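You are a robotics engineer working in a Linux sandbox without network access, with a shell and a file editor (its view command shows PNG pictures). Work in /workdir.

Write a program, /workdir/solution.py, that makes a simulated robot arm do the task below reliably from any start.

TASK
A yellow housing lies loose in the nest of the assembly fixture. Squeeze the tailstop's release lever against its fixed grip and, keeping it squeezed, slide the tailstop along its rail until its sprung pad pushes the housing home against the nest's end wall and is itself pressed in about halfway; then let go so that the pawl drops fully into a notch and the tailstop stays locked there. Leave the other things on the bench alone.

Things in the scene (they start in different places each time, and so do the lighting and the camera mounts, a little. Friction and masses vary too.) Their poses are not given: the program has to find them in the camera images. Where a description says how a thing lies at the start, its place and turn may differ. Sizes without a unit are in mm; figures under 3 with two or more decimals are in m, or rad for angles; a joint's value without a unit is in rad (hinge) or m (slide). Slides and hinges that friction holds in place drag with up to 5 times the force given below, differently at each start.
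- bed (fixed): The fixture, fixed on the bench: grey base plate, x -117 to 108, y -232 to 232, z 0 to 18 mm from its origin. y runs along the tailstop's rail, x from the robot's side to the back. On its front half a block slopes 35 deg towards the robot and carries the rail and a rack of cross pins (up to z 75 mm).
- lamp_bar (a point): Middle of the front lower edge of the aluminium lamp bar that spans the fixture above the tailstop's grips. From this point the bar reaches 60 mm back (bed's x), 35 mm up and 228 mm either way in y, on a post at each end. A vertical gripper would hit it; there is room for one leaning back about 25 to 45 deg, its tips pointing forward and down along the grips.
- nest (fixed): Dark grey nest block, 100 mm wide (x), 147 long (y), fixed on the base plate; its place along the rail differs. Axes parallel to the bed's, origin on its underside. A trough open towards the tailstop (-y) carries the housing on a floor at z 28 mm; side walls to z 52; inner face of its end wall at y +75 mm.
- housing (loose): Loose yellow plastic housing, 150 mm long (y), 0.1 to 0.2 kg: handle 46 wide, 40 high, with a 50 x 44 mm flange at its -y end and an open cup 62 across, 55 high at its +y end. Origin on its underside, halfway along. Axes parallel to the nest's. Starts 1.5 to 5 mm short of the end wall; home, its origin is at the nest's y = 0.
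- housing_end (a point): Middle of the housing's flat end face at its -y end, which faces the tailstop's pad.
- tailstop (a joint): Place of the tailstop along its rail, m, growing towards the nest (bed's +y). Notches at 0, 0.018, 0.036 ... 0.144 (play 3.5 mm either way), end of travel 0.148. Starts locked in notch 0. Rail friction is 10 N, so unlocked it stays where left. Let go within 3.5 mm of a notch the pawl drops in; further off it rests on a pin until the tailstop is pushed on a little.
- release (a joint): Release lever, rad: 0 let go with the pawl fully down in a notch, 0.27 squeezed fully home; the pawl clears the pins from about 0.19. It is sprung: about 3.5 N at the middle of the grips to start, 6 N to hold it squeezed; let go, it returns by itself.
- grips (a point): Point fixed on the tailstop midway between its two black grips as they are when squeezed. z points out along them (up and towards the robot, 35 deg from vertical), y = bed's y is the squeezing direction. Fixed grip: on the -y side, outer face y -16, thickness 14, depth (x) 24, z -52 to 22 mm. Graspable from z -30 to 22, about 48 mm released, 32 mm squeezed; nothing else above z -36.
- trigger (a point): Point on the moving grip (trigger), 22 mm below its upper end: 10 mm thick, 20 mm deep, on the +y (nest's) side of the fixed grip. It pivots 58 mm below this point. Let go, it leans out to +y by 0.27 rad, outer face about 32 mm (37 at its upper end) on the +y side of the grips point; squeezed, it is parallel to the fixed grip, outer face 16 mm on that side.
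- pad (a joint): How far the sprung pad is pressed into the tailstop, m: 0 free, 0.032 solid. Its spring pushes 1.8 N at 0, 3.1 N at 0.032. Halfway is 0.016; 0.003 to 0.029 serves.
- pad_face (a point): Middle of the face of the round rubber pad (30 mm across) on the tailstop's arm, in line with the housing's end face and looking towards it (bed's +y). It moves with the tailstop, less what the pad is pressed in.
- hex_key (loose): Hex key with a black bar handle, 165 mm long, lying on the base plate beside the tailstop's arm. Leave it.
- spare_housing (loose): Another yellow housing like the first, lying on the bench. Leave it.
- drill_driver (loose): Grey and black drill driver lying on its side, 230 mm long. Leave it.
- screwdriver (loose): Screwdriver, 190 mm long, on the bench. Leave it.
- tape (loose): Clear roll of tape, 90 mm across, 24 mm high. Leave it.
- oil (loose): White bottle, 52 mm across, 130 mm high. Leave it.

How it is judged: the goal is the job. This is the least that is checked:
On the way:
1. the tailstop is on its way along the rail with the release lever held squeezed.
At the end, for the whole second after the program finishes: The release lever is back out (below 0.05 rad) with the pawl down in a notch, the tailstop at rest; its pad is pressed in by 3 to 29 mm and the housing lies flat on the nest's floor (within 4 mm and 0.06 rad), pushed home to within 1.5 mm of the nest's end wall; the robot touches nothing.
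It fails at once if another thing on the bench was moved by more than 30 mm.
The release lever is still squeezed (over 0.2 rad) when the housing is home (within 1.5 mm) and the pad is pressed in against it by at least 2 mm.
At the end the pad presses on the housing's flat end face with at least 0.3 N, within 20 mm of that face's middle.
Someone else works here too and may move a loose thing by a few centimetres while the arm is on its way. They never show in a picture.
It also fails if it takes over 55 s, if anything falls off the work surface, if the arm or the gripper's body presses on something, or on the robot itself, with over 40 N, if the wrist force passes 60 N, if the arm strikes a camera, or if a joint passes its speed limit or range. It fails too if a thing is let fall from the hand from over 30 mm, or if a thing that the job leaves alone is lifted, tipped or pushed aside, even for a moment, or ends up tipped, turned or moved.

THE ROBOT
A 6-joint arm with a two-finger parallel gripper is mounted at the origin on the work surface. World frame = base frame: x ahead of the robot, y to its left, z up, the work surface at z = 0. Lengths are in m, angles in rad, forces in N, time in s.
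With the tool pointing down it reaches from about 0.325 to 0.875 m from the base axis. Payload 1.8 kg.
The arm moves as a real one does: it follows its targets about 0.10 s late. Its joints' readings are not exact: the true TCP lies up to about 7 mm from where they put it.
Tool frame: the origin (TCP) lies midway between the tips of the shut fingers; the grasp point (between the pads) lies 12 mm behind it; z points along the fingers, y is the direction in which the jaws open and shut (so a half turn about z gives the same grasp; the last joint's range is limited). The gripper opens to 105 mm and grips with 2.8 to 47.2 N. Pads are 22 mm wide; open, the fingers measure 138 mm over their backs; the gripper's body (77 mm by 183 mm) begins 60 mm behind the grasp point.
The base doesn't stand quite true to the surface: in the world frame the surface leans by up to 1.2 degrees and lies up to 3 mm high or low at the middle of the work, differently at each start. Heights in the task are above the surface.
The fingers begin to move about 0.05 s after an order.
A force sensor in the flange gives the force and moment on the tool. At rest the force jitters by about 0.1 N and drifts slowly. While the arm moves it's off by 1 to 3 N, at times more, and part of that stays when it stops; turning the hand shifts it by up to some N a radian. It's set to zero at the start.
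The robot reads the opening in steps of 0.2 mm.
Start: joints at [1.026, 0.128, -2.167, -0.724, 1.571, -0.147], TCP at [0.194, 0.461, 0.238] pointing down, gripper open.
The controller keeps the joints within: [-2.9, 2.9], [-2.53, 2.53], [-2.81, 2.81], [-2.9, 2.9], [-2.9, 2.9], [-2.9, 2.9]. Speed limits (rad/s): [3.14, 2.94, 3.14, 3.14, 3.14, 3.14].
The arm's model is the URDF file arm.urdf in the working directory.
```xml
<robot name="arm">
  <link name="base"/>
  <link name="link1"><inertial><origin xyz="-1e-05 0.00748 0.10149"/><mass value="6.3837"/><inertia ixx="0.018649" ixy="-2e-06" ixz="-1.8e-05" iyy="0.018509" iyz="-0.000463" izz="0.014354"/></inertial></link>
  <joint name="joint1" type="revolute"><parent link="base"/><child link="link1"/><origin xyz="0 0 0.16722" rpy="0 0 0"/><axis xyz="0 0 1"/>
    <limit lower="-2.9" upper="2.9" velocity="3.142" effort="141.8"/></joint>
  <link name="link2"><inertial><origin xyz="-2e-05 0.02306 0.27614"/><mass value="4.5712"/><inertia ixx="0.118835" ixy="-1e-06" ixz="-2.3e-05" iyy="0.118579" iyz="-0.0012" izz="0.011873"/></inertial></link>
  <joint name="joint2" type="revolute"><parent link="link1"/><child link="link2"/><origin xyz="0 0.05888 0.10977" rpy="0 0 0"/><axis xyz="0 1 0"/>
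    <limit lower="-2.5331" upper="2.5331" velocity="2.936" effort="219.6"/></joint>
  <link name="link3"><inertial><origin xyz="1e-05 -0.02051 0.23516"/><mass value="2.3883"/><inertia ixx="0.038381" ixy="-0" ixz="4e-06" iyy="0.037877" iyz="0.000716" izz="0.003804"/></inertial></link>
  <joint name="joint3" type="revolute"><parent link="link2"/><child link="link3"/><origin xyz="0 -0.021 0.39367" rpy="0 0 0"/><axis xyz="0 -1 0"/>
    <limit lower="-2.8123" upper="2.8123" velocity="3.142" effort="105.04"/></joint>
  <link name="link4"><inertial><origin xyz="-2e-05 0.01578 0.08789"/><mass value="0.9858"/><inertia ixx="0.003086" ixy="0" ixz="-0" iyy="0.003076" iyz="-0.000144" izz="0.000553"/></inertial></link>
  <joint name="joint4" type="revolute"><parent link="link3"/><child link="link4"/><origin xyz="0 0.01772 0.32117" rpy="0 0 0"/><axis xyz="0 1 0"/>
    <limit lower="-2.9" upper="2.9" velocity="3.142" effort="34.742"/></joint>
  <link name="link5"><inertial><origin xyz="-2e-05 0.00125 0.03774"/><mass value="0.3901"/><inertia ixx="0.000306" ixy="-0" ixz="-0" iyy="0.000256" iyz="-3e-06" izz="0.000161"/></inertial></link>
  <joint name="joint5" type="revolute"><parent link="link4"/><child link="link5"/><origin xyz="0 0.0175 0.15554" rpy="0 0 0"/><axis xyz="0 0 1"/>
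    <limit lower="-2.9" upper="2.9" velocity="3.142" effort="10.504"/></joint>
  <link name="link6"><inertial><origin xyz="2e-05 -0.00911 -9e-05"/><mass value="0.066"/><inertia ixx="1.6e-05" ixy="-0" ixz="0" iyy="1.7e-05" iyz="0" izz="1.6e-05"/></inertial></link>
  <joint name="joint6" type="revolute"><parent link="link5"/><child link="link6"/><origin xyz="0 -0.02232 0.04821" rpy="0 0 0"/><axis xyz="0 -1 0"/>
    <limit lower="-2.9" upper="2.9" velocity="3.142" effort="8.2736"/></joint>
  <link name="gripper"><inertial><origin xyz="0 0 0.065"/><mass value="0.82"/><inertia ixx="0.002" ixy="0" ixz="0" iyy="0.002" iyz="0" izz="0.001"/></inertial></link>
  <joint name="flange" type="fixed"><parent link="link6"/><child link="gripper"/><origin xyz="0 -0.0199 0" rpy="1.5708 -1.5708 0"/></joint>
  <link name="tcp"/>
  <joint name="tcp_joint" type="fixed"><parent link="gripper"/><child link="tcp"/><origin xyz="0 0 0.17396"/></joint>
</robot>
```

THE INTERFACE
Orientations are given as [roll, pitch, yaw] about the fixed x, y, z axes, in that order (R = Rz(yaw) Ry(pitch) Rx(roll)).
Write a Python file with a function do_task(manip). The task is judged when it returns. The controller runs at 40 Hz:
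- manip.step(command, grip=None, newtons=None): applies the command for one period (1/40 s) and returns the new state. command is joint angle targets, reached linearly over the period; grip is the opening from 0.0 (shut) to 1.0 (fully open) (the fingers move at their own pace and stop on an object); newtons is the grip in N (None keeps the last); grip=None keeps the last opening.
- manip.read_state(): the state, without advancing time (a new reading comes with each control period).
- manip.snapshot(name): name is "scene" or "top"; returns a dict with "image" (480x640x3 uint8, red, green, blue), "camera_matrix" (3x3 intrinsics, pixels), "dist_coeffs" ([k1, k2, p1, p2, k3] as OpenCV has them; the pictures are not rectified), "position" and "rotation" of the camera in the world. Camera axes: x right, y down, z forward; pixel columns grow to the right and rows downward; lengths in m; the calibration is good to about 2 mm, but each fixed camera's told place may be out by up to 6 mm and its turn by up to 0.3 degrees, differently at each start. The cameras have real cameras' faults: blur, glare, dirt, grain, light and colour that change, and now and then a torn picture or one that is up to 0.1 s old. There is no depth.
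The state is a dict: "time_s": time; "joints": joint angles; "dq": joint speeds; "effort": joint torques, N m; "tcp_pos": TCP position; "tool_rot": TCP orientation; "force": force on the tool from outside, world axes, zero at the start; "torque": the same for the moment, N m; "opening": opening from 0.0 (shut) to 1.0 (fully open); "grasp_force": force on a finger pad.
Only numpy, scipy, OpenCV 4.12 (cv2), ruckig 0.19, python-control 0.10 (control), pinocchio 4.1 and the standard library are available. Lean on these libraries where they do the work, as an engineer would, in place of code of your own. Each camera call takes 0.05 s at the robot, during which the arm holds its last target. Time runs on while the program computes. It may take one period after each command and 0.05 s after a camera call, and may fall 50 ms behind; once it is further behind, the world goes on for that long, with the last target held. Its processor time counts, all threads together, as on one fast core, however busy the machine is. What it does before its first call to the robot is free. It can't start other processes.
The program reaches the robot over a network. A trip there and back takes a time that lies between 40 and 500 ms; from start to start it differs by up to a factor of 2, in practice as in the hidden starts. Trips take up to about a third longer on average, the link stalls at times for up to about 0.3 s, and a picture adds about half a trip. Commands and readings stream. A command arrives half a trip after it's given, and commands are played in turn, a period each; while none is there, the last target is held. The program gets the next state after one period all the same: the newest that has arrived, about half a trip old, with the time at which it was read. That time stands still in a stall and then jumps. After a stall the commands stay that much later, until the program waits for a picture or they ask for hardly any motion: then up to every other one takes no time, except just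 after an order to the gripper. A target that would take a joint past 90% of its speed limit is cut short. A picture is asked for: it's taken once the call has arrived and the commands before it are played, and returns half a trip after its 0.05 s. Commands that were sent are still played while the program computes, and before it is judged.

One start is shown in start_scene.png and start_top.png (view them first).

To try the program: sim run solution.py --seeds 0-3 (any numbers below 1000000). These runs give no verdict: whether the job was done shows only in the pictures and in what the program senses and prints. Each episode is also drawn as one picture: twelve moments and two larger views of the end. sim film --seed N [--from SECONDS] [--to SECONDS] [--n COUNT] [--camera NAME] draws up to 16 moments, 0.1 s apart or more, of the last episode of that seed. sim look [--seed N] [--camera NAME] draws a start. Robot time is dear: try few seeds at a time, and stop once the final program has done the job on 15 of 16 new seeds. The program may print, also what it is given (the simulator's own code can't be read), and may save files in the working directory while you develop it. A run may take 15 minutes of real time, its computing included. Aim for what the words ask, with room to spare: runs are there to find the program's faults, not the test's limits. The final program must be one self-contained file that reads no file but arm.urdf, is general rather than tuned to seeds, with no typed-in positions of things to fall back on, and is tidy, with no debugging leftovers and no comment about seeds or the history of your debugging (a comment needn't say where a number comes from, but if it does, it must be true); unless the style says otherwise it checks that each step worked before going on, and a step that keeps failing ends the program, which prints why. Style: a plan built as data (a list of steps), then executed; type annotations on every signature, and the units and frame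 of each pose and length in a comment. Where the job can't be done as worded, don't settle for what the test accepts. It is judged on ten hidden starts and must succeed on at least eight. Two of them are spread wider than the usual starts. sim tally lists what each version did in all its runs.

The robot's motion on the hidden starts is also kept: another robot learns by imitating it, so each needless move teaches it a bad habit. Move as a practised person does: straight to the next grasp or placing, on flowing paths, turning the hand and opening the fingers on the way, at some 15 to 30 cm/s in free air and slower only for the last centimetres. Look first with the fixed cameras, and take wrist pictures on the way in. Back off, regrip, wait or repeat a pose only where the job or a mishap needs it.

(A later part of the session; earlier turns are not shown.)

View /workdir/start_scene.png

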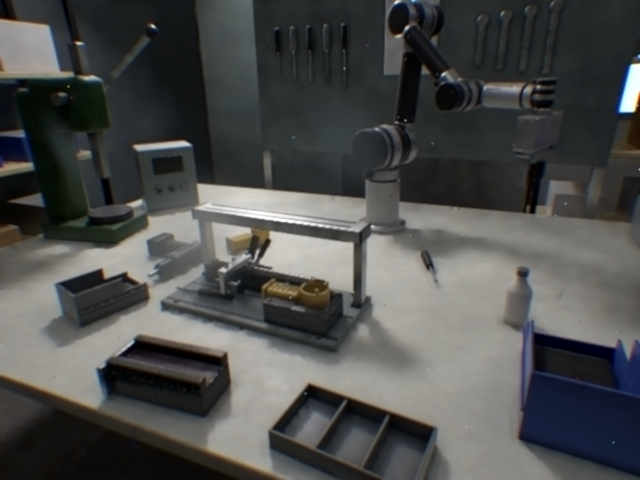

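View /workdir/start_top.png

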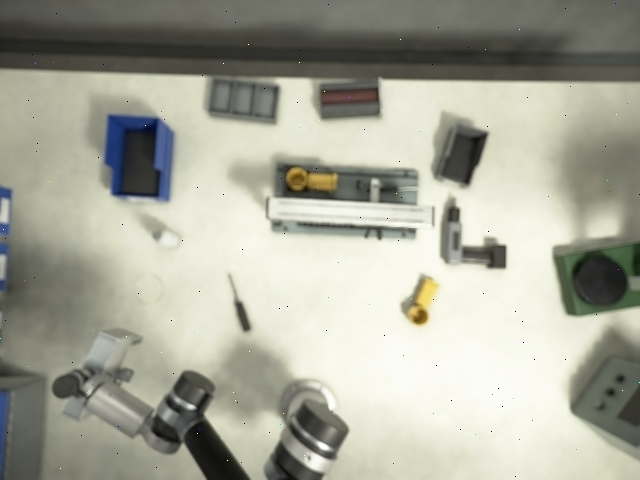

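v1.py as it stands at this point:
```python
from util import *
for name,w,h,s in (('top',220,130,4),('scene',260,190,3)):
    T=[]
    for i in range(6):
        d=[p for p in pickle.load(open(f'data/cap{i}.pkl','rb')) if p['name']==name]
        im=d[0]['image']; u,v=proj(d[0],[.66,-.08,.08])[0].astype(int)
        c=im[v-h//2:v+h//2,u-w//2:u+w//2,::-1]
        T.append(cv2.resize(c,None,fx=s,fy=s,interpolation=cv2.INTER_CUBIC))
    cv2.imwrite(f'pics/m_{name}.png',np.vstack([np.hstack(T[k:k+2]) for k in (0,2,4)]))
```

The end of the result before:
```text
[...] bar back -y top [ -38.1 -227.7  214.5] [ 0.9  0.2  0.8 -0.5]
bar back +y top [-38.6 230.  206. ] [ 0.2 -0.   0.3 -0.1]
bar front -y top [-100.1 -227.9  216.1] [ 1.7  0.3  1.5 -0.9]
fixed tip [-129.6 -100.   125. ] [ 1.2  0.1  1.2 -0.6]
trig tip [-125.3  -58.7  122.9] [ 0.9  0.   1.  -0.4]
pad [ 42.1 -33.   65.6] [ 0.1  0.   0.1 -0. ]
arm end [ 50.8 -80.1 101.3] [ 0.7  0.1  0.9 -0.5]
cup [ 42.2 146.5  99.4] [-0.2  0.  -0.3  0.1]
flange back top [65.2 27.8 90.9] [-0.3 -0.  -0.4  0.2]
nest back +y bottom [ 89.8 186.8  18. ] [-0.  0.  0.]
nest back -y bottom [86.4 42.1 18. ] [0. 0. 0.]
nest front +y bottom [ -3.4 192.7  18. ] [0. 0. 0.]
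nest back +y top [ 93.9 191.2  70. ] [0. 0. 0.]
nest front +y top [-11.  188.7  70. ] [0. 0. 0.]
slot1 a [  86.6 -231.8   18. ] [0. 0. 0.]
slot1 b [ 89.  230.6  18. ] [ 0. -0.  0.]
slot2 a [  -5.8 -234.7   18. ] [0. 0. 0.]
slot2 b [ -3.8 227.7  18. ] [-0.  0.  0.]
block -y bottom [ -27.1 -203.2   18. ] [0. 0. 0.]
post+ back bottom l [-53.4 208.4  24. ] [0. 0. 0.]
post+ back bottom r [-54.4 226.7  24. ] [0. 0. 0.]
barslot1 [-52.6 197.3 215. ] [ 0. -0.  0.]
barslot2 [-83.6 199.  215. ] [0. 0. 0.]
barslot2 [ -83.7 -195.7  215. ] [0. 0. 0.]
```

```bash
cd /workdir; cat > vis.py <<'E'
from __future__ import annotations

from dataclasses import dataclass, field
from itertools import product

import cv2
import numpy as np
from scipy.optimize import least_squares
from scipy.spatial.transform import Rotation

Array = np.ndarray
MM = 1e-3


class StepFailed(Exception):
    """A step could not be done; the message says why."""


# ---------------------------------------------------------------- the fixture's shape
# Lengths in this part are in mm, in the bed's frame unless a comment says otherwise.

GRIPS_TURN = Rotation.from_euler("y", -35, degrees=True).as_matrix()  # grips frame in the bed's
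GRIPS_POINT = np.array([-117.0, -91.0, 107.0])  # with the tailstop in notch 0
TRIGGER_PIVOT = np.array([0.0, 11.0, -58.0])  # grips frame
TRIGGER_OUT = 0.27  # rad, lean of the trigger when the pawl is down
NEST_X, NEST_FLOOR = 42.0, 46.0
HOUSING_SHORT = 3.25  # how far short of home the housing starts, on average


@dataclass(frozen=True)
class Box:
    """A block of the model: corners lo and hi (mm) in the frame of the part named."""
    part: str
    lo: tuple[float, float, float]
    hi: tuple[float, float, float]
    outline: bool = True  # False: only hides what lies behind it


BOXES = [
    Box("bed", (-117, -232, 0), (108, 232, 18)),  # base plate
    Box("bed", (-100, -229, 180), (-40, 229, 215)),  # lamp bar
    Box("bed", (-85, -227, 26), (-55, -207, 180)),  # posts
    Box("bed", (-85, 207, 26), (-55, 227, 180)),
    Box("bed", (-100, -203, 18), (-27, 203, 72), False),  # rail block
    Box("nest", (-50, -60, 0), (50, 87, 52)),
    Box("housing", (-25, -75, 0), (25, -68, 44)),  # flange
    Box("housing", (-23, -68, 0), (23, 13, 40)),  # handle
    Box("housing", (-28, 16, 0), (28, 72, 55), False),  # cup
    Box("grips", (-12, -16, -30), (12, -2, 22)),  # fixed grip
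    Box("trigger", (-10, -5, 30), (10, 5, 80)),
    Box("tailstop", (15, -12, -70), (172, 32, 0), False),  # arm and pad
]
# Dark grooves, end to end: two in the base plate and two in the top of the lamp bar.
GROOVES = [((88, -225, 18), (88, 225, 18)), ((-4, -225, 18), (-4, 225, 18)),
           ((-55, -190, 215), (-55, 190, 215)), ((-85, -190, 215), (-85, 190, 215))]
CUP_Y, CUP_RADIUS, CUP_HEIGHT = 44.0, 31.0, 55.0  # housing frame
PARTS = ["bed", "nest", "housing", "tailstop", "grips", "trigger"]


@dataclass
class Fixture:
    """Where the fixture and its parts are."""
    origin: Array  # m, world
    turn: Array  # rotation vector of the bed, rad, world
    nest_y: float  # mm, bed frame
    housing_y: float  # mm, bed frame
    travel: float = 0.0  # mm, tailstop from notch 0
    lean: float = TRIGGER_OUT  # rad, trigger

    @property
    def axes(self) -> Array:
        return cv2.Rodrigues(self.turn)[0]

    def frames(self) -> tuple[Array, Array]:
        """Rotations and origins (m) of PARTS in the world."""
        grips = GRIPS_POINT + [0, self.travel, 0]
        eye, lean = np.eye(3), cv2.Rodrigues(np.array([-self.lean, 0, 0]))[0]
        turns = np.array([eye, eye, eye, eye, GRIPS_TURN, GRIPS_TURN @ lean])
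        places = np.array([[0, 0, 0], [NEST_X, self.nest_y, 18], [NEST_X, self.housing_y, NEST_FLOOR],
                           grips, grips, grips + GRIPS_TURN @ TRIGGER_PIVOT])
        axes = self.axes
        return axes @ turns, self.origin + MM * places @ axes.T

    def to_world(self, part: Array, points: Array) -> Array:
        """Points (mm, each in the frame of its entry of PARTS) to m, world."""
        turns, places = self.frames()
        return np.einsum("nij,nj->ni", turns[part], points * MM) + places[part]


# ---------------------------------------------------------------- seeing

class View:
    """One picture with its camera's calibration."""

    def __init__(self, shot: dict) -> None:
        raw = shot["image"]
        median = cv2.medianBlur(raw, 3)
        speck = cv2.absdiff(raw, median).max(axis=2, keepdims=True) > 45
        image = cv2.GaussianBlur(np.where(speck, median, raw).astype(np.float32), (0, 0), 0.6)
        # White balance and exposure: the bench fills the middle of both cameras' pictures.
        self.image = image / np.percentile(image[160:400:4, 120:520:4], 70, axis=(0, 1)).astype(np.float32)
        self.matrix, self.distortion = shot["camera_matrix"], shot["dist_coeffs"]
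        self.position = np.asarray(shot["position"])  # m, world
        self.axes = Rotation.from_euler("xyz", shot["rotation"]).as_matrix()

    def project(self, points: Array, error: Array = np.zeros(6)) -> Array:
        """Pixels of points (m, world); error is the mount's: shift (m) and turn (rad)."""
        local = (points - self.position - error[:3]) @ (self.axes @ cv2.Rodrigues(error[3:])[0])
        xy = local[:, :2] / local[:, 2:]
        r2 = (xy ** 2).sum(axis=1, keepdims=True)
        k1, k2, _, _, k3 = self.distortion
        return xy * (1 + r2 * (k1 + r2 * (k2 + r2 * k3))) * self.matrix[[0, 1], [0, 1]] + self.matrix[:2, 2]

    def sample(self, pixels: Array) -> Array:
        """Colours at a 2-D array of pixel positions."""
        return cv2.remap(self.image, pixels.astype(np.float32), None, cv2.INTER_LINEAR,
                         borderMode=cv2.BORDER_REPLICATE)


def yellowness(colour: Array) -> Array:
    red, green, blue = np.moveaxis(colour, -1, 0)
    return (0.5 * (red + green) - blue) / (0.5 * (red + green) + 0.15)


@dataclass
class Marks:
    """Short pieces of the model's outline that one camera should see."""
    part: Array  # index into PARTS
    point: Array  # mm, part frame
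    along: Array  # unit vector, part frame
    groove: Array  # True for a dark line, False for an edge
    box: Array


def visible_marks(fixture: Fixture, view: View) -> Marks:
    turns, places = fixture.frames()
    eyes = np.einsum("nji,nj->ni", turns, view.position - places) / MM  # camera in each part's frame
    rows = []

    def add(part: int, a: Array, b: Array, groove: bool = False, box: int = -1) -> None:
        length = np.linalg.norm(b - a)
        count = int(length / (16 if part == 0 else 9))
        for share in (np.arange(count) + 1) / (count + 1):
            rows.append((part, a + share * (b - a), (b - a) / length, groove, box))

    for index, box in enumerate(BOXES):
        if not box.outline:
            continue
        part, bounds = PARTS.index(box.part), np.array([box.lo, box.hi], float)
        facing = np.array([eyes[part] < box.lo, eyes[part] > box.hi])
        for axis, side_j, side_k in product(range(3), (0, 1), (0, 1)):
            j, k = (axis + 1) % 3, (axis + 2) % 3
            if facing[side_j, j] != facing[side_k, k]:
                ends = bounds.copy()
                ends[:, j], ends[:, k] = bounds[side_j, j], bounds[side_k, k]
                add(part, ends[0], ends[1], box=index)
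    for index, (a, b) in enumerate(GROOVES):
        add(0, np.array(a, float), np.array(b, float), True, 100 + index)
    housing = PARTS.index("housing")
    centre = np.array([0, CUP_Y, 0])
    sight = eyes[housing] - centre
    if sight[2] > np.linalg.norm(sight[:2]):  # from above the cup shows its rim, otherwise its side
        for angle in np.linspace(-2.0, 2.0, 15):
            s, c = np.sin(angle), np.cos(angle)
            rows.append((housing, centre + [CUP_RADIUS * s, CUP_RADIUS * c, CUP_HEIGHT], [c, -s, 0], False, 200))
    else:
        side = centre + CUP_RADIUS * np.array([-sight[1], sight[0], 0]) / np.linalg.norm(sight[:2])
        for height in np.linspace(28, 50, 5):
            rows.append((housing, side + [0, 0, height], [0, 0, 1], False, 200))

    part, point, along, groove, ids = map(np.array, zip(*rows))
    world = fixture.to_world(part, point)
    seen = np.ones(len(part), bool)
    for index, box in enumerate(BOXES):
        frame = PARTS.index(box.part)
        local = (world - places[frame]) @ turns[frame] / MM
        with np.errstate(divide="ignore"):
            cuts = (np.array([box.lo, box.hi])[:, None] + np.array([-4, 4])[:, None, None] - local) / (eyes[frame] - local)
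        enter, leave = cuts.min(axis=0).max(axis=1), cuts.max(axis=0).min(axis=1)
        hidden = (enter < leave) & (enter > 0) & (ids != index)
        seen &= ~hidden
    return Marks(part[seen], point[seen], along[seen], groove[seen], ids[seen])


PROFILE = np.arange(-12, 12.01, 0.5)  # px across a mark


def edge_profiles(fixture: Fixture, view: View, error: Array, marks: Marks) -> tuple[Array, Array, Array]:
    """Each mark's pixel, its normal, and how edge-like the picture is along that normal."""
    pixel = view.project(fixture.to_world(marks.part, marks.point), error)
    tangent = view.project(fixture.to_world(marks.part, marks.point + marks.along), error) - pixel
    tangent /= np.linalg.norm(tangent, axis=1, keepdims=True)
    normal = tangent[:, ::-1] * [1, -1]
    across = pixel[:, None] + PROFILE[:, None] * normal[:, None]
    colour = np.mean([view.sample(across + shift * tangent[:, None]) for shift in (-1.5, 0, 1.5)], axis=0)
    grey = colour.mean(axis=2)
    step = np.abs(np.roll(grey, 2, 1) - np.roll(grey, -2, 1))
    yellow = yellowness(colour)
    yellow_step = np.abs(np.roll(yellow, 2, 1) - np.roll(yellow, -2, 1))
    dip = np.maximum(np.minimum(np.roll(grey, 4, 1), np.roll(grey, -4, 1)) - grey, 0) * 2
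    strength = np.where(marks.groove[:, None], dip, step)
    strength = np.where((marks.part == PARTS.index("housing"))[:, None], yellow_step, strength)
    strength[:, :4] = strength[:, -4:] = 0
    return pixel, normal, strength


def nearest_edges(strength: Array, reach: float) -> tuple[Array, Array]:
    """Offset (px) and weight (0 to 1) of the best edge within reach (px) of each mark."""
    before, after = np.roll(strength, 1, 1), np.roll(strength, -1, 1)
    peaks = np.where((strength >= before) & (strength > after) & (np.abs(PROFILE) <= reach), strength, 0)
    best = (peaks * np.exp(-(PROFILE / reach) ** 2)).argmax(axis=1)
    rows = np.arange(len(best))
    low, top, high = before[rows, best], peaks[rows, best], after[rows, best]
    offset = PROFILE[best] + 0.25 * np.clip((high - low) / np.maximum(2 * top - low - high, 1e-6), -1, 1)
    return offset, np.clip((top - 0.015) / 0.10, 0, 1)


def find_fixture(top: View) -> Fixture:
    """A first guess from the top picture: a dark plate on a light bench with a yellow housing on it."""
    cell = 5.0  # mm
    xs, ys = np.arange(250, 1050, cell), np.arange(-620, 620, cell)  # mm, world: the bench within reach

    def plan_view(height: float) -> Array:
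        grid = np.stack(np.meshgrid(xs, ys, [height], indexing="ij"), axis=-1).reshape(-1, 3)
        return top.sample(top.project(grid * MM).reshape(len(xs), len(ys), 2))

    dark = 1 - np.clip(plan_view(18).mean(axis=2), 0.45, 1.0)
    yellow = np.clip(yellowness(plan_view(90)) - 0.1, 0, 0.3)
    half = 56
    u, v = np.meshgrid(*[cell * np.arange(-half, half + 1)] * 2, indexing="ij")
    best = (-np.inf, 0.0, 0, 0)
    for yaw in np.radians(np.arange(-44, 45, 2)):
        x, y = np.cos(yaw) * u + np.sin(yaw) * v, np.cos(yaw) * v - np.sin(yaw) * u
        depth = np.minimum(np.minimum(x + 117, 108 - x), 232 - np.abs(y))  # mm inside the plate's edge
        clear = (x > 20) | (x < -95)  # not covered by the lamp bar
        inner, outer = clear & (depth > 0) & (depth < 25), clear & (depth < 0) & (depth > -25)
        trough = (np.abs(x - NEST_X) < 25) & (y > 0) & (y < 232)
        score = (cv2.filter2D(dark, -1, inner / inner.sum() - outer / outer.sum())
                 + cv2.filter2D(yellow, -1, trough / trough.sum()))
        i, j = np.unravel_index(score.argmax(), score.shape)
        best = max(best, (score[i, j], yaw, i, j))
    _, yaw, i, j = best
    fixture = Fixture(np.array([xs[i], ys[j], 0]) * MM, np.array([0, 0, yaw]), 0, 0)
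    line = np.arange(-100, 300.0)
    strip = np.stack(np.meshgrid(NEST_X + np.arange(-15, 16, 5), line, [90], indexing="ij"), axis=-1).reshape(-1, 3)
    pixels = top.project(fixture.to_world(np.zeros(len(strip), int), strip))
    profile = np.clip(yellowness(top.sample(pixels.reshape(7, -1, 2))), 0, 0.35).mean(axis=0)
    fixture.housing_y = float(line[np.convolve(profile, np.ones(155), "same").argmax()])
    fixture.nest_y = fixture.housing_y + HOUSING_SHORT
    return fixture


MOUNT_SPREAD = np.array([0.003] * 3 + [0.002] * 3)  # m and rad, a camera's error as told


def coarse_mount_error(fixture: Fixture, view: View) -> Array:
    """The pan and tilt of the camera that lay the model best on its picture."""
    pixel, normal, strength = edge_profiles(fixture, view, np.zeros(6), visible_marks(fixture, view))
    shifts = np.array(list(product(np.arange(-7, 7.1), repeat=2)))
    column = np.rint((shifts @ normal.T - PROFILE[0]) * 2).astype(int)
    du, dv = shifts[np.sqrt(strength)[np.arange(len(pixel)), column].sum(axis=1).argmax()]
    return np.array([0, 0, 0, dv, -du, 0]) / view.matrix[0, 0]


def fit_fixture(guess: Fixture, views: list[View]) -> tuple[Fixture, list[Array], list[float]]:
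    """Fit the model's outline to both pictures, allowing for the cameras' mounting errors."""
    def unpack(p: Array) -> tuple[Fixture, Array]:
        return Fixture(p[:3], p[3:6], p[6] / MM, p[7] / MM), p[8:].reshape(-1, 6)

    def misfit(p: Array, found: list[tuple]) -> Array:
        fixture, errors = unpack(p)
        terms = []
        for view, error, (marks, target, normal, weight) in zip(views, errors, found):
            miss = ((view.project(fixture.to_world(marks.part, marks.point), error) - target) * normal).sum(axis=1)
            terms.append(weight * miss)
        up = fixture.axes[:, 2]
        priors = [up[0] / 0.012, up[1] / 0.012, fixture.origin[2] / 0.003,
                  (fixture.nest_y - fixture.housing_y - HOUSING_SHORT) / 1.5]
        return np.concatenate([*terms, priors, (errors / MOUNT_SPREAD).ravel()])

    p = np.r_[guess.origin, guess.turn, guess.nest_y * MM, guess.housing_y * MM,
              np.concatenate([coarse_mount_error(guess, view) for view in views])]
    for reach in (5.0, 4.0, 3.0, 2.5, 2.0, 2.0, 2.0):
        fixture, errors = unpack(p)
        found, shares = [], []
        for view, error in zip(views, errors):
            marks = visible_marks(fixture, view)
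            pixel, normal, strength = edge_profiles(fixture, view, error, marks)
            offset, weight = nearest_edges(strength, reach)
            shares.append(float(np.mean((weight > 0.1) & (np.abs(offset) < 1.0))))
            weight = np.sqrt(weight / (1 + (2.5 * offset / reach) ** 2))
            found.append((marks, pixel + offset[:, None] * normal, normal, weight))
        p = least_squares(misfit, p, args=(found,), method="lm", max_nfev=45, ftol=1e-3).x
    fixture, errors = unpack(p)
    return fixture, list(errors), shares
E
cat > tv.py <<'E'
import sys,time,pickle,glob,importlib,os
import numpy as np, cv2
V=importlib.import_module(os.environ.get('M','vis'))
np.set_printoptions(precision=1,suppress=True,linewidth=160)
def overlay(fx,view,err,s=5,w=250,h=170):
    m=V.visible_marks(fx,view); px,n,st=V.edge_profiles(fx,view,err,m); off,wt=V.nearest_edges(st,2.)
    c=((px.min(0)+px.max(0))/2).astype(int); u0,v0=max(c[0]-w//2,0),max(c[1]-h//2,0)
    a=np.clip(view.image[v0:v0+h,u0:u0+w,::-1]*.85,0,1)**.7*255
    a=cv2.resize(a.astype(np.uint8),(w*s,h*s),interpolation=cv2.INTER_CUBIC)
    for p,o,k in zip(px,off,wt):
        q=((p-[u0,v0]+.5)*s).astype(int); cv2.circle(a,tuple(map(int,q)),2,(0,255,0) if k>.1 and abs(o)<1 else (0,0,255),-1)
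    return a
if __name__=='__main__':
  for i in range(6):
    d=pickle.load(open(f'data/cap{i}.pkl','rb'))
    for k in (0,2,4):
        t=time.process_time(); vs=[V.View(d[k]),V.View(d[k+1])]; g=V.find_fixture(vs[0]); t1=time.process_time()
        fx,er,sh=V.fit_fixture(g,vs)
        print(i,g.origin*1e3,g.housing_y,'|',fx.origin*1e3,np.degrees(fx.turn),'%.1f %.1f'%(fx.nest_y,fx.housing_y),np.array(sh)*100,np.array(er).ravel()*1e3,'%.2f %.2f'%(t1-t,time.process_time()-t1))
    cv2.imwrite(f'pics/o{i}.png',np.vstack([overlay(fx,vs[0],er[0],6,h=110),overlay(fx,vs[1],er[1],6)]))
E
python3 tv.py
```

View /workdir/pics/o4.png

```text
0 [555. -20.   0.] 116.0 | [554.5  -8.9  -0.5] [-0.  -0.8  2.2] 110.3 110.4 [53.5 55.6] [-2.4  1.8 -3.5 -0.8 -1.  -1.3  2.4 -1.8  4.   2.4  0.1  0.1] 0.62 0.67
0 [555. -20.   0.] 116.0 | [554.7  -9.   -0.2] [-0.  -0.8  2.2] 110.2 109.7 [50.1 53.1] [-2.1  2.  -3.8 -0.8 -1.  -1.2  2.1 -2.   4.   2.3 -0.   0.1] 0.58 0.64
0 [555. -20.   0.] 116.0 | [554.5  -9.3  -0.1] [-0.  -0.8  2.2] 110.4 110.3 [52.8 54.8] [-2.3  2.1 -4.2 -0.8 -1.  -1.2  2.3 -2.1  4.2  2.5 -0.  -0. ] 0.64 0.71
1 [ 635. -120.    0.] 129.0 | [ 629.5 -112.8   -5.5] [ 0.8 -0.7 -9.1] 124.9 123.1 [74.8 63.1] [-7.5 -1.2 -0.9 -3.   0.7 -0.9  7.5  1.2  6.4  2.5 -0.   0.2] 0.57 0.69
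1 [ 635. -120.    0.] 130.0 | [ 629.1 -113.    -5.1] [ 0.8 -0.7 -9.2] 125.1 123.0 [72.4 63.7] [-7.4 -1.  -1.6 -3.   0.6 -1.   7.4  1.   6.7  2.7 -0.   0.3] 0.63 0.70
1 [ 635. -120.    0.] 130.0 | [ 628.9 -112.9   -5.5] [ 0.8 -0.7 -9.1] 125.0 125.2 [75.4 62.6] [-7.6 -0.8 -1.3 -3.2  0.5 -1.4  7.6  0.8  6.8  2.5  0.2  0.5] 0.61 0.70
2 [580. 175.   0.] 102.0 | [582.7 170.7  -4.2] [ 0.1 -0.  10.3] 107.5 102.5 [67.6 61.8] [-1.6 -3.6 -0.1  1.1  1.2 -0.1  1.6  3.6  4.2  3.1  1.6 -0.2] 0.63 0.68
2 [580. 175.   0.] 102.0 | [582.8 170.8  -3.9] [ 0.1 -0.1 10.3] 107.6 102.8 [69.4 61.5] [-1.6 -3.7 -0.5  1.   1.3 -0.1  1.6  3.7  4.4  3.2  1.6 -0.2] 0.64 0.70
2 [580. 175.   0.] 102.0 | [582.8 170.8  -3.9] [ 0.2 -0.1 10.2] 107.6 102.3 [69.4 62.9] [-1.6 -3.7 -0.5  1.   1.3 -0.1  1.6  3.7  4.4  3.2  1.7 -0.2] 0.65 0.61
3 [585.  35.   0.] 140.0 | [574.3  32.4   1.5] [  0.4  -0.7 -11.1] 138.1 137.7 [54.6 59.9] [-6.6 -0.3 -1.4 -2.9  0.1 -1.7  6.6  0.3 -0.1 -0.4  0.5  0.5] 0.64 0.64
3 [585.  35.   0.] 140.0 | [574.4  32.2   1.1] [  0.4  -0.7 -11.1] 137.9 137.6 [55.3 59.7] [-6.6 -0.2 -0.7 -3.   0.2 -1.7  6.6  0.2 -0.4 -0.6  0.5  0.3] 0.60 0.65
3 [585.  35.   0.] 140.0 | [574.3  32.3   1.2] [  0.5  -0.7 -11.1] 137.6 136.9 [54.6 62.8] [-6.8 -0.2 -0.9 -3.   0.3 -1.6  6.8  0.2 -0.3 -0.5  0.4  0.2] 0.64 0.70
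4 [660. -35.   0.] 106.0 | [661.4 -33.   -1.2] [-0.2  0.1 -9.5] 104.0 99.5 [72.  66.9] [-2.4 -0.9  2.6  0.4 -0.1 -1.8  2.4  0.9 -1.4  0.3  1.7  0.4] 0.63 0.64
4 [660. -35.   0.] 106.0 | [661.3 -33.   -1.3] [-0.2  0.  -9.5] 104.0 99.0 [72.4 65.6] [-2.5 -0.8  2.7  0.3 -0.1 -1.9  2.5  0.8 -1.4  0.3  1.8  0.4] 0.63 0.62
4 [660. -35.   0.] 106.0 | [661.4 -32.9  -1.2] [-0.2  0.1 -9.5] 103.9 99.0 [71.6 65.7] [-2.3 -0.8  2.6  0.4 -0.1 -1.9  2.3  0.8 -1.4  0.3  1.8  0.4] 0.57 0.63
5 [675. -10.   0.] 108.0 | [677.1  -7.6  -3.3] [ 0.7 -0.7 -5. ] 106.3 102.1 [66.4 57.2] [-1.9 -0.6  1.6 -0.2  0.5 -2.3  1.9  0.6  1.7  0.9  2.2  0.5] 0.58 0.68
5 [675. -10.   0.] 108.0 | [676.8  -7.6  -3.3] [ 0.7 -0.7 -5. ] 106.5 101.8 [65.8 57.3] [-2.3 -0.6  1.5 -0.3  0.5 -2.6  2.3  0.6  1.8  1.   2.4  0.5] 0.60 0.68
5 [675. -10.   0.] 108.0 | [677.   -7.7  -3.3] [ 0.7 -0.7 -5.1] 106.2 101.9 [65.6 60.6] [-2.  -0.6  1.5 -0.3  0.5 -2.2  2.   0.6  1.8  0.9  2.1  0.5] 0.64 0.69
```

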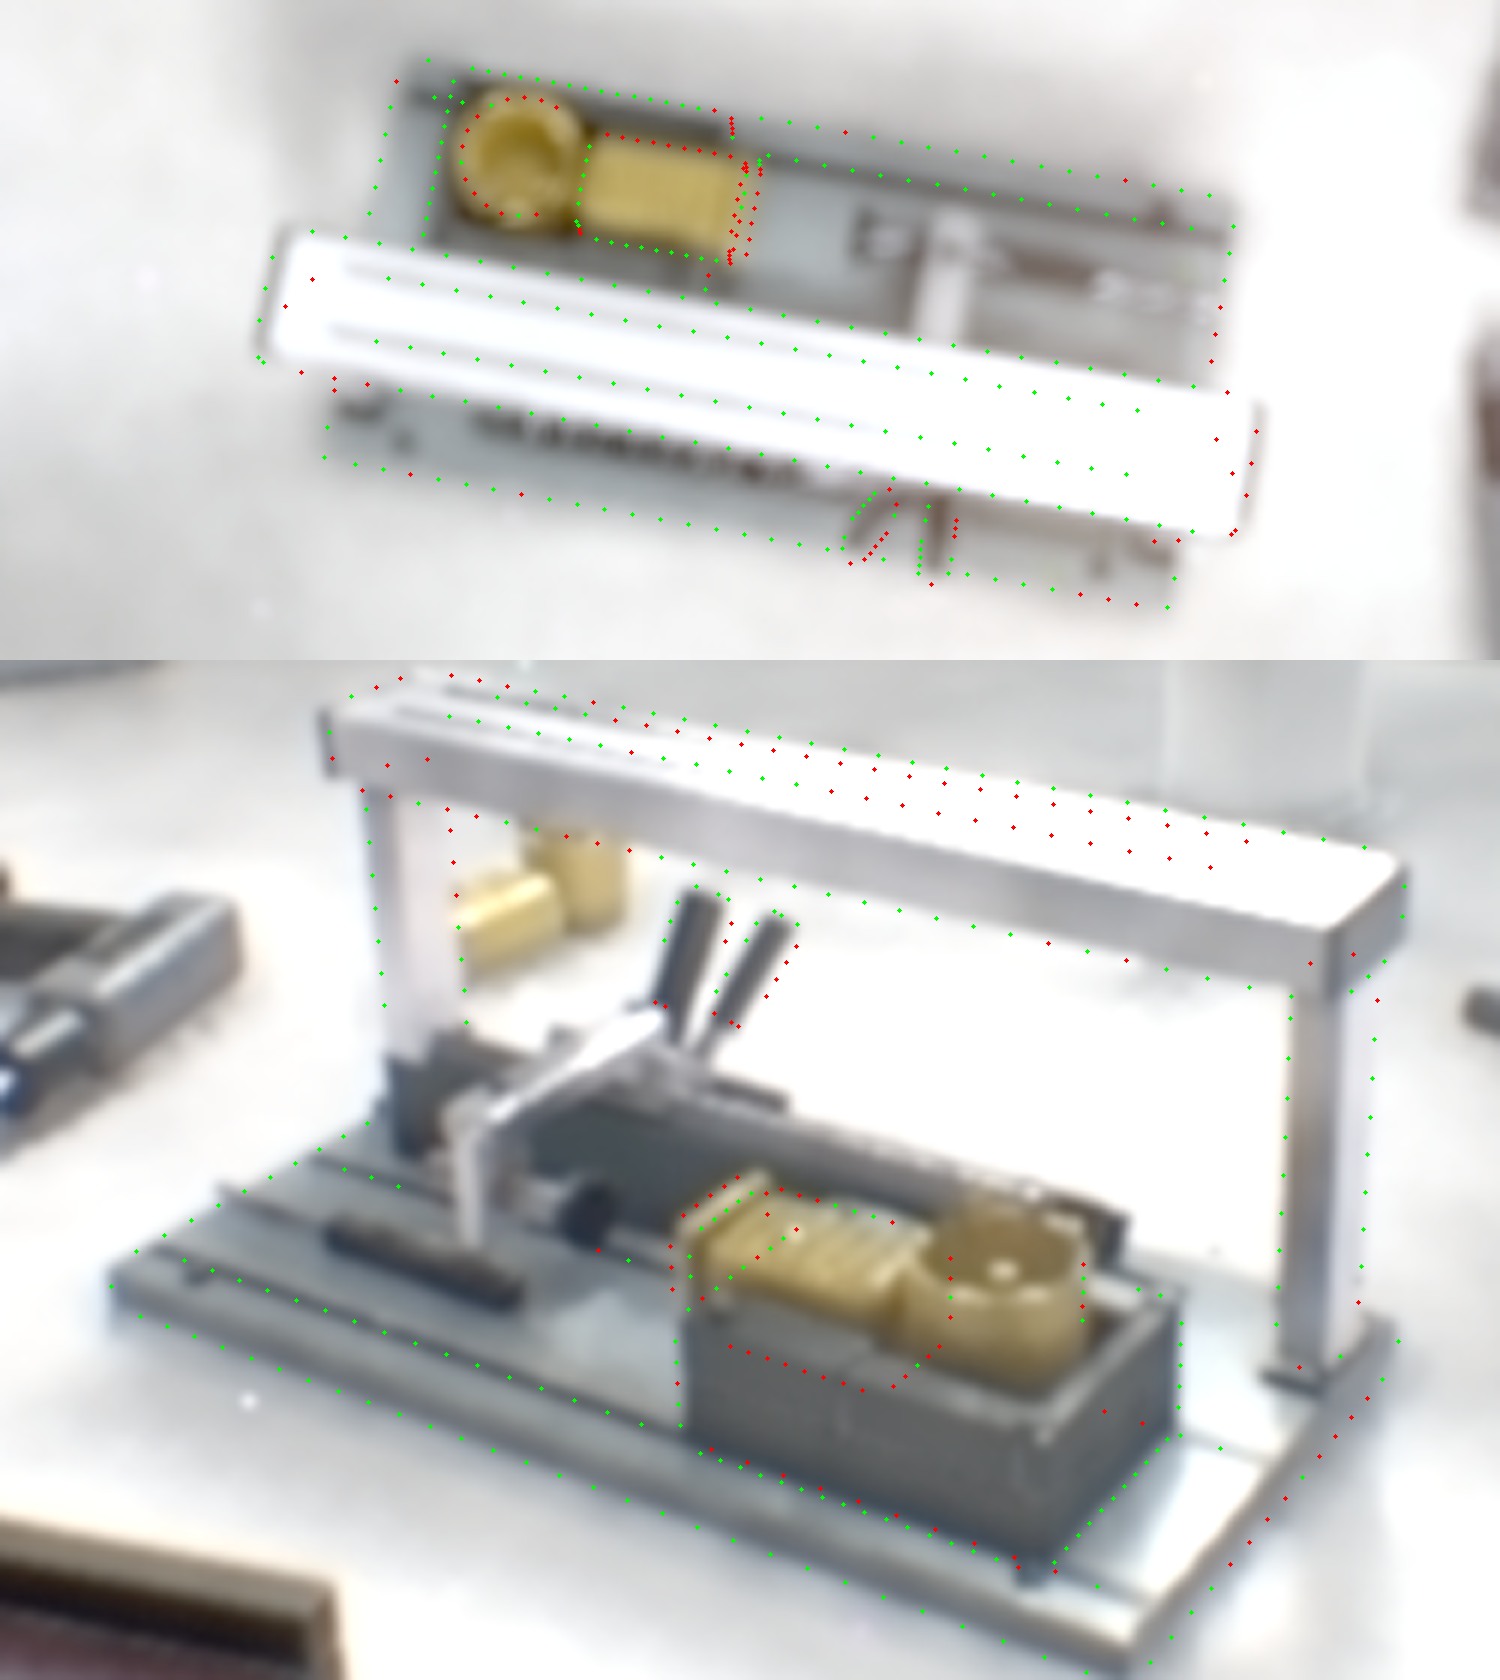

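```bash
cd /workdir; python3 - <<'E'
s=open('vis.py').read()
s=s.replace("add(0, np.array(a, float), np.array(b, float), True, 100 + index)","add(0, np.array(a, float), np.array(b, float), True)")
s=s.replace("[c, -s, 0], False, 200)","[c, -s, 0], False, CUP)").replace("[0, 0, 1], False, 200)","[0, 0, 1], False, CUP)")
s=s.replace("for index, (a, b) in enumerate(GROOVES):\n        add(0, np.array(a, float), np.array(b, float), True)","for box, a, b in GROOVES:\n        add(0, np.array(a, float), np.array(b, float), True, box)")
s=s.replace('''GROOVES = [((88, -225, 18), (88, 225, 18)), ((-4, -225, 18), (-4, 225, 18)),
           ((-55, -190, 215), (-55, 190, 215)), ((-85, -190, 215), (-85, 190, 215))]''','''PLATE, BAR, CUP = 0, 1, 8
GROOVES = [(PLATE, (88, -225, 18), (88, 225, 18)), (PLATE, (-4, -225, 18), (-4, 225, 18)),
           (BAR, (-55, -190, 215), (-55, 190, 215)), (BAR, (-85, -190, 215), (-85, 190, 215))]''')
s=s.replace("""    for index, box in enumerate(BOXES):
        frame =""","""    for index, box in enumerate(BOXES[1:], 1):  # the plate hides nothing
        frame =""")
s=s.replace("(enter < leave) & (enter > 0) & (ids != index)","(np.maximum(enter, 0) < leave) & (ids != index)")
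s=s.replace("np.array([-4, 4])","np.array([-3, 3])")
s=s.replace("""    yellow = yellowness(colour)
""","""    yellow = colour @ np.array([0.5, 0.5, -1.0])
""")
s=s.replace("cell = 5.0","cell = 7.0").replace("half = 56","half = 40").replace("np.arange(-44, 45, 2)","np.arange(-45, 46, 2.5)")
open('vis.py','w').write(s)
E
cat > cal.py <<'E'
import pickle,glob,numpy as np,cv2,importlib,os
from scipy.optimize import least_squares
V=importlib.import_module(os.environ.get('M','vis'))
np.set_printoptions(precision=1,suppress=True,linewidth=160)
B=V.Box
names=dict(bx=-100,bz=180,by=229,px0=-85,px1=-55,py0=207,py1=227,g1=88,g2=-4,g3=15,g4=45,nx=42,ny0=-60,gx=-117,gy=-91,gz=107,cr=31,fl=0,gs=0,tl=80)
def setm(v):
    g=dict(zip(names,v)); globals().update(g)
    V.BOXES[1]=B('bed',(bx,-by,bz),(bx+60,by,bz+35))
    V.BOXES[2]=B('bed',(px0,-py1,26),(px1,-py0,bz)); V.BOXES[3]=B('bed',(px0,py0,26),(px1,py1,bz))
    V.BOXES[5]=B('nest',(-50,ny0,0),(50,ny0+147,52))
    V.BOXES[6]=B('housing',(-25,-75-fl,0),(25,-68,44))
    V.BOXES[9]=B('grips',(-12+gs,-16+gs,-30),(12-gs,-2-gs,22-gs)); V.BOXES[10]=B('trigger',(-10+gs,-5+gs,30),(10-gs,5-gs,tl-gs))
    V.GROOVES[:]=[(0,(g1,-225,18),(g1,225,18)),(0,(g2,-225,18),(g2,225,18))]+[(1,(bx+k,-190,bz+35),(bx+k,190,bz+35)) for k in(g3,g4)]
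    V.NEST_X=nx; V.GRIPS_POINT=np.array([gx,gy,gz]); V.CUP_RADIUS=cr
data=[]
for f in sorted(glob.glob('data/cap*.pkl')):
    d=pickle.load(open(f,'rb')); vs=[V.View(d[0]),V.View(d[1])]; data.append([vs,V.find_fixture(vs[0])])
v0=np.array(list(names.values()),float); v=v0.copy()
for it in range(7):
    H=np.eye(len(v))/8**2; g=-(v-v0)/8**2; log=[]
    for D in data:
        setm(v); vs=D[0]; fx,er,sh=V.fit_fixture(D[1],vs); D[1]=fx
        log.append((fx,er,sh))
        p=np.r_[fx.origin,fx.turn,fx.nest_y*1e-3,fx.housing_y*1e-3,np.ravel(er)]
        F=[]
        for view,e in zip(vs,er):
            m=V.visible_marks(fx,view); px,n,st=V.edge_profiles(fx,view,e,m); o,w=V.nearest_edges(st,2.5)
            F.append((m,px+o[:,None]*n,n,np.sqrt(w/(1+o**2))))
        def res(p,ms):
            f=V.Fixture(p[:3],p[3:6],p[6]*1e3,p[7]*1e3); E=p[8:].reshape(2,6)
            r=[w*((view.project(f.to_world(m.part,m.point),e)-t)*n).sum(1) for view,e,m,(_,t,n,w) in zip(vs,E,ms,F)]
            return np.concatenate(r+[p[3:5]/.012,[p[2]/.003,(f.nest_y-f.housing_y-3.25)/1.5],(E/V.MOUNT_SPREAD).ravel()])
        ms=[f[0] for f in F]; r=res(p,ms)
        Jp=np.array([(res(p+1e-6*k,ms)-r)/1e-6 for k in np.eye(20)]).T
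        Jv=[]
        for k in np.eye(len(v)):
            for h in (1e-5,-1e-5):
                setm(v+h*k); m2=[V.visible_marks(fx,view) for view in vs]
                if all(len(a.part)==len(b.part) for a,b in zip(m2,ms)): break
            Jv.append((res(p,m2)-r)/h)
        Jv=np.array(Jv).T; Jv-=Jp@np.linalg.lstsq(Jp,Jv,rcond=None)[0]
        H+=Jv.T@Jv; g-=Jv.T@r
    v+=np.linalg.solve(H,g)+1e-3*np.random.randn(len(v)); print(' '.join(f'{k}={x:.1f}' for k,x in zip(names,v)))
print(np.sqrt(np.diag(np.linalg.inv(H))))
for fx,er,sh in log: print(fx.origin*1e3,np.degrees(fx.turn),'%.1f %.1f'%(fx.nest_y,fx.housing_y),np.array(sh)*100,np.ravel(er)*1e3)
E
sed -i 's/names.values()),float); v=v0.copy()/names.values()),float); v=v0+.013/' cal.py; python3 cal.py
```

```text
bx=-98.3 bz=179.9 by=230.2 px0=-84.6 px1=-55.4 py0=207.7 py1=228.0 g1=85.6 g2=-6.2 g3=15.6 g4=45.5 nx=41.9 ny0=-59.5 gx=-114.1 gy=-89.7 gz=109.8 cr=33.0 fl=-1.2 gs=1.7 tl=80.9
bx=-98.0 bz=179.5 by=231.4 px0=-84.9 px1=-55.9 py0=207.9 py1=228.4 g1=85.0 g2=-7.2 g3=15.7 g4=45.5 nx=41.6 ny0=-59.0 gx=-113.6 gy=-89.2 gz=110.4 cr=33.8 fl=-1.9 gs=1.9 tl=81.0
Traceback (most recent call last):
  File "/workdir/cal.py", line 41, in <module>
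    Jv.append((res(p,m2)-r)/h)
               ~~~^^^^^^
  File "/workdir/cal.py", line 32, in res
    r=[w*((view.project(f.to_world(m.part,m.point),e)-t)*n).sum(1) for view,e,m,(_,t,n,w) in zip(vs,E,ms,F)]
           ~~~~~~~~~~~~~~~~~~~~~~~~~~~~~~~~~~~~~~~~~~^~
ValueError: operands could not be broadcast together with shapes (329,2) (328,2)
```

```bash
cd /workdir; sed -i 's/v=v0+.013/v=v0+.01*np.random.randn(len(v0))/; s/for h in (1e-5,-1e-5)/for h in (1e-6,-1e-6)/; s/            Jv.append((res(p,m2)-r)\/h)/            Jv.append((res(p,m2)-r)\/h if all(len(a.part)==len(b.part) for a,b in zip(m2,ms)) else 0*r)/' cal.py
sed -i 's|count = int(length / (16 if part == 0 else 9))|count = int(length / (16.3 if part == 0 else 9.1))|' vis.py; python3 cal.py
```

```text
bx=-98.2 bz=179.9 by=230.1 px0=-84.4 px1=-55.4 py0=207.7 py1=228.0 g1=85.6 g2=-6.3 g3=15.7 g4=45.6 nx=41.9 ny0=-59.4 gx=-114.2 gy=-89.8 gz=109.8 cr=32.9 fl=-1.2 gs=1.7 tl=81.0
bx=-97.7 bz=179.6 by=231.4 px0=-84.7 px1=-55.7 py0=207.9 py1=228.3 g1=85.1 g2=-7.3 g3=15.7 g4=45.6 nx=41.8 ny0=-58.8 gx=-113.6 gy=-89.3 gz=110.5 cr=33.8 fl=-2.0 gs=1.9 tl=81.1
bx=-97.8 bz=179.4 by=231.5 px0=-85.1 px1=-56.2 py0=208.0 py1=228.5 g1=84.9 g2=-7.6 g3=15.6 g4=45.5 nx=41.5 ny0=-58.2 gx=-113.5 gy=-89.0 gz=110.6 cr=34.3 fl=-2.6 gs=1.9 tl=81.0
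bx=-97.5 bz=179.4 by=231.7 px0=-85.1 px1=-56.1 py0=208.0 py1=228.5 g1=85.0 g2=-7.6 g3=15.6 g4=45.5 nx=41.9 ny0=-57.4 gx=-113.4 gy=-89.0 gz=110.7 cr=34.8 fl=-3.4 gs=1.9 tl=81.0
bx=-97.9 bz=179.2 by=231.6 px0=-85.4 px1=-56.4 py0=208.1 py1=228.5 g1=84.8 g2=-7.7 g3=15.6 g4=45.4 nx=41.2 ny0=-56.8 gx=-113.6 gy=-88.9 gz=110.5 cr=35.3 fl=-3.9 gs=1.9 tl=81.0
bx=-98.1 bz=179.1 by=231.5 px0=-85.5 px1=-56.6 py0=208.1 py1=228.5 g1=84.7 g2=-7.8 g3=15.6 g4=45.4 nx=41.0 ny0=-56.3 gx=-113.8 gy=-89.0 gz=110.3 cr=35.6 fl=-4.3 gs=1.9 tl=81.0
bx=-98.0 bz=179.2 by=231.5 px0=-85.4 px1=-56.5 py0=208.1 py1=228.6 g1=84.8 g2=-7.8 g3=15.6 g4=45.4 nx=41.3 ny0=-55.7 gx=-113.6 gy=-88.9 gz=110.5 cr=35.8 fl=-3.2 gs=1.9 tl=81.0
[0.5 0.4 0.4 0.9 1.  0.4 0.5 0.3 0.6 0.3 0.3 0.3 0.9 0.8 0.4 0.8 0.5 0.9 0.2 1.3]
[558.7  -7.6  -3.5] [ 0.3 -2.4  1.9] 105.6 101.6 [74.7 79.1] [-2.3  0.4  0.9 -1.4 -0.3 -0.6  2.3 -0.4  2.6  1.5  0.1  0.1]
[ 632.2 -112.9   -4.2] [ 1.  -1.4 -9.3] 121.8 118.8 [86.3 83.3] [-4.8 -0.8 -1.6 -2.9  0.2  0.4  4.8  0.8  5.8  2.1 -1.2  0.4]
[583.4 170.3  -4.8] [ 0.3 -0.3 10.3] 104.1 98.9 [83.5 77.9] [-0.1 -3.2  0.6  0.5  1.4  0.2  0.1  3.2  4.2  2.1  1.3 -0.1]
[576.2  32.5   2.9] [  0.5  -1.  -11.1] 132.8 130.1 [67.5 76.1] [-4.1 -0.9 -2.  -2.7 -0.  -0.2  4.1  0.9 -0.9 -0.8 -0.5  0.7]
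[663.5 -34.    0. ] [ 0.  -0.4 -9.7] 101.7 97.7 [88.8 70.9] [ 0.6 -0.6  1.7  0.2 -0.2 -0.4 -0.6  0.6 -1.7 -0.5  0.6  0.5]
[679.1  -7.4  -2.7] [ 0.9 -1.1 -5. ] 103.2 100.0 [84.5 75. ] [-0.1 -0.7  2.5 -0.1  0.3 -1.4  0.1  0.7  0.2  0.2  1.5  0.7]
```

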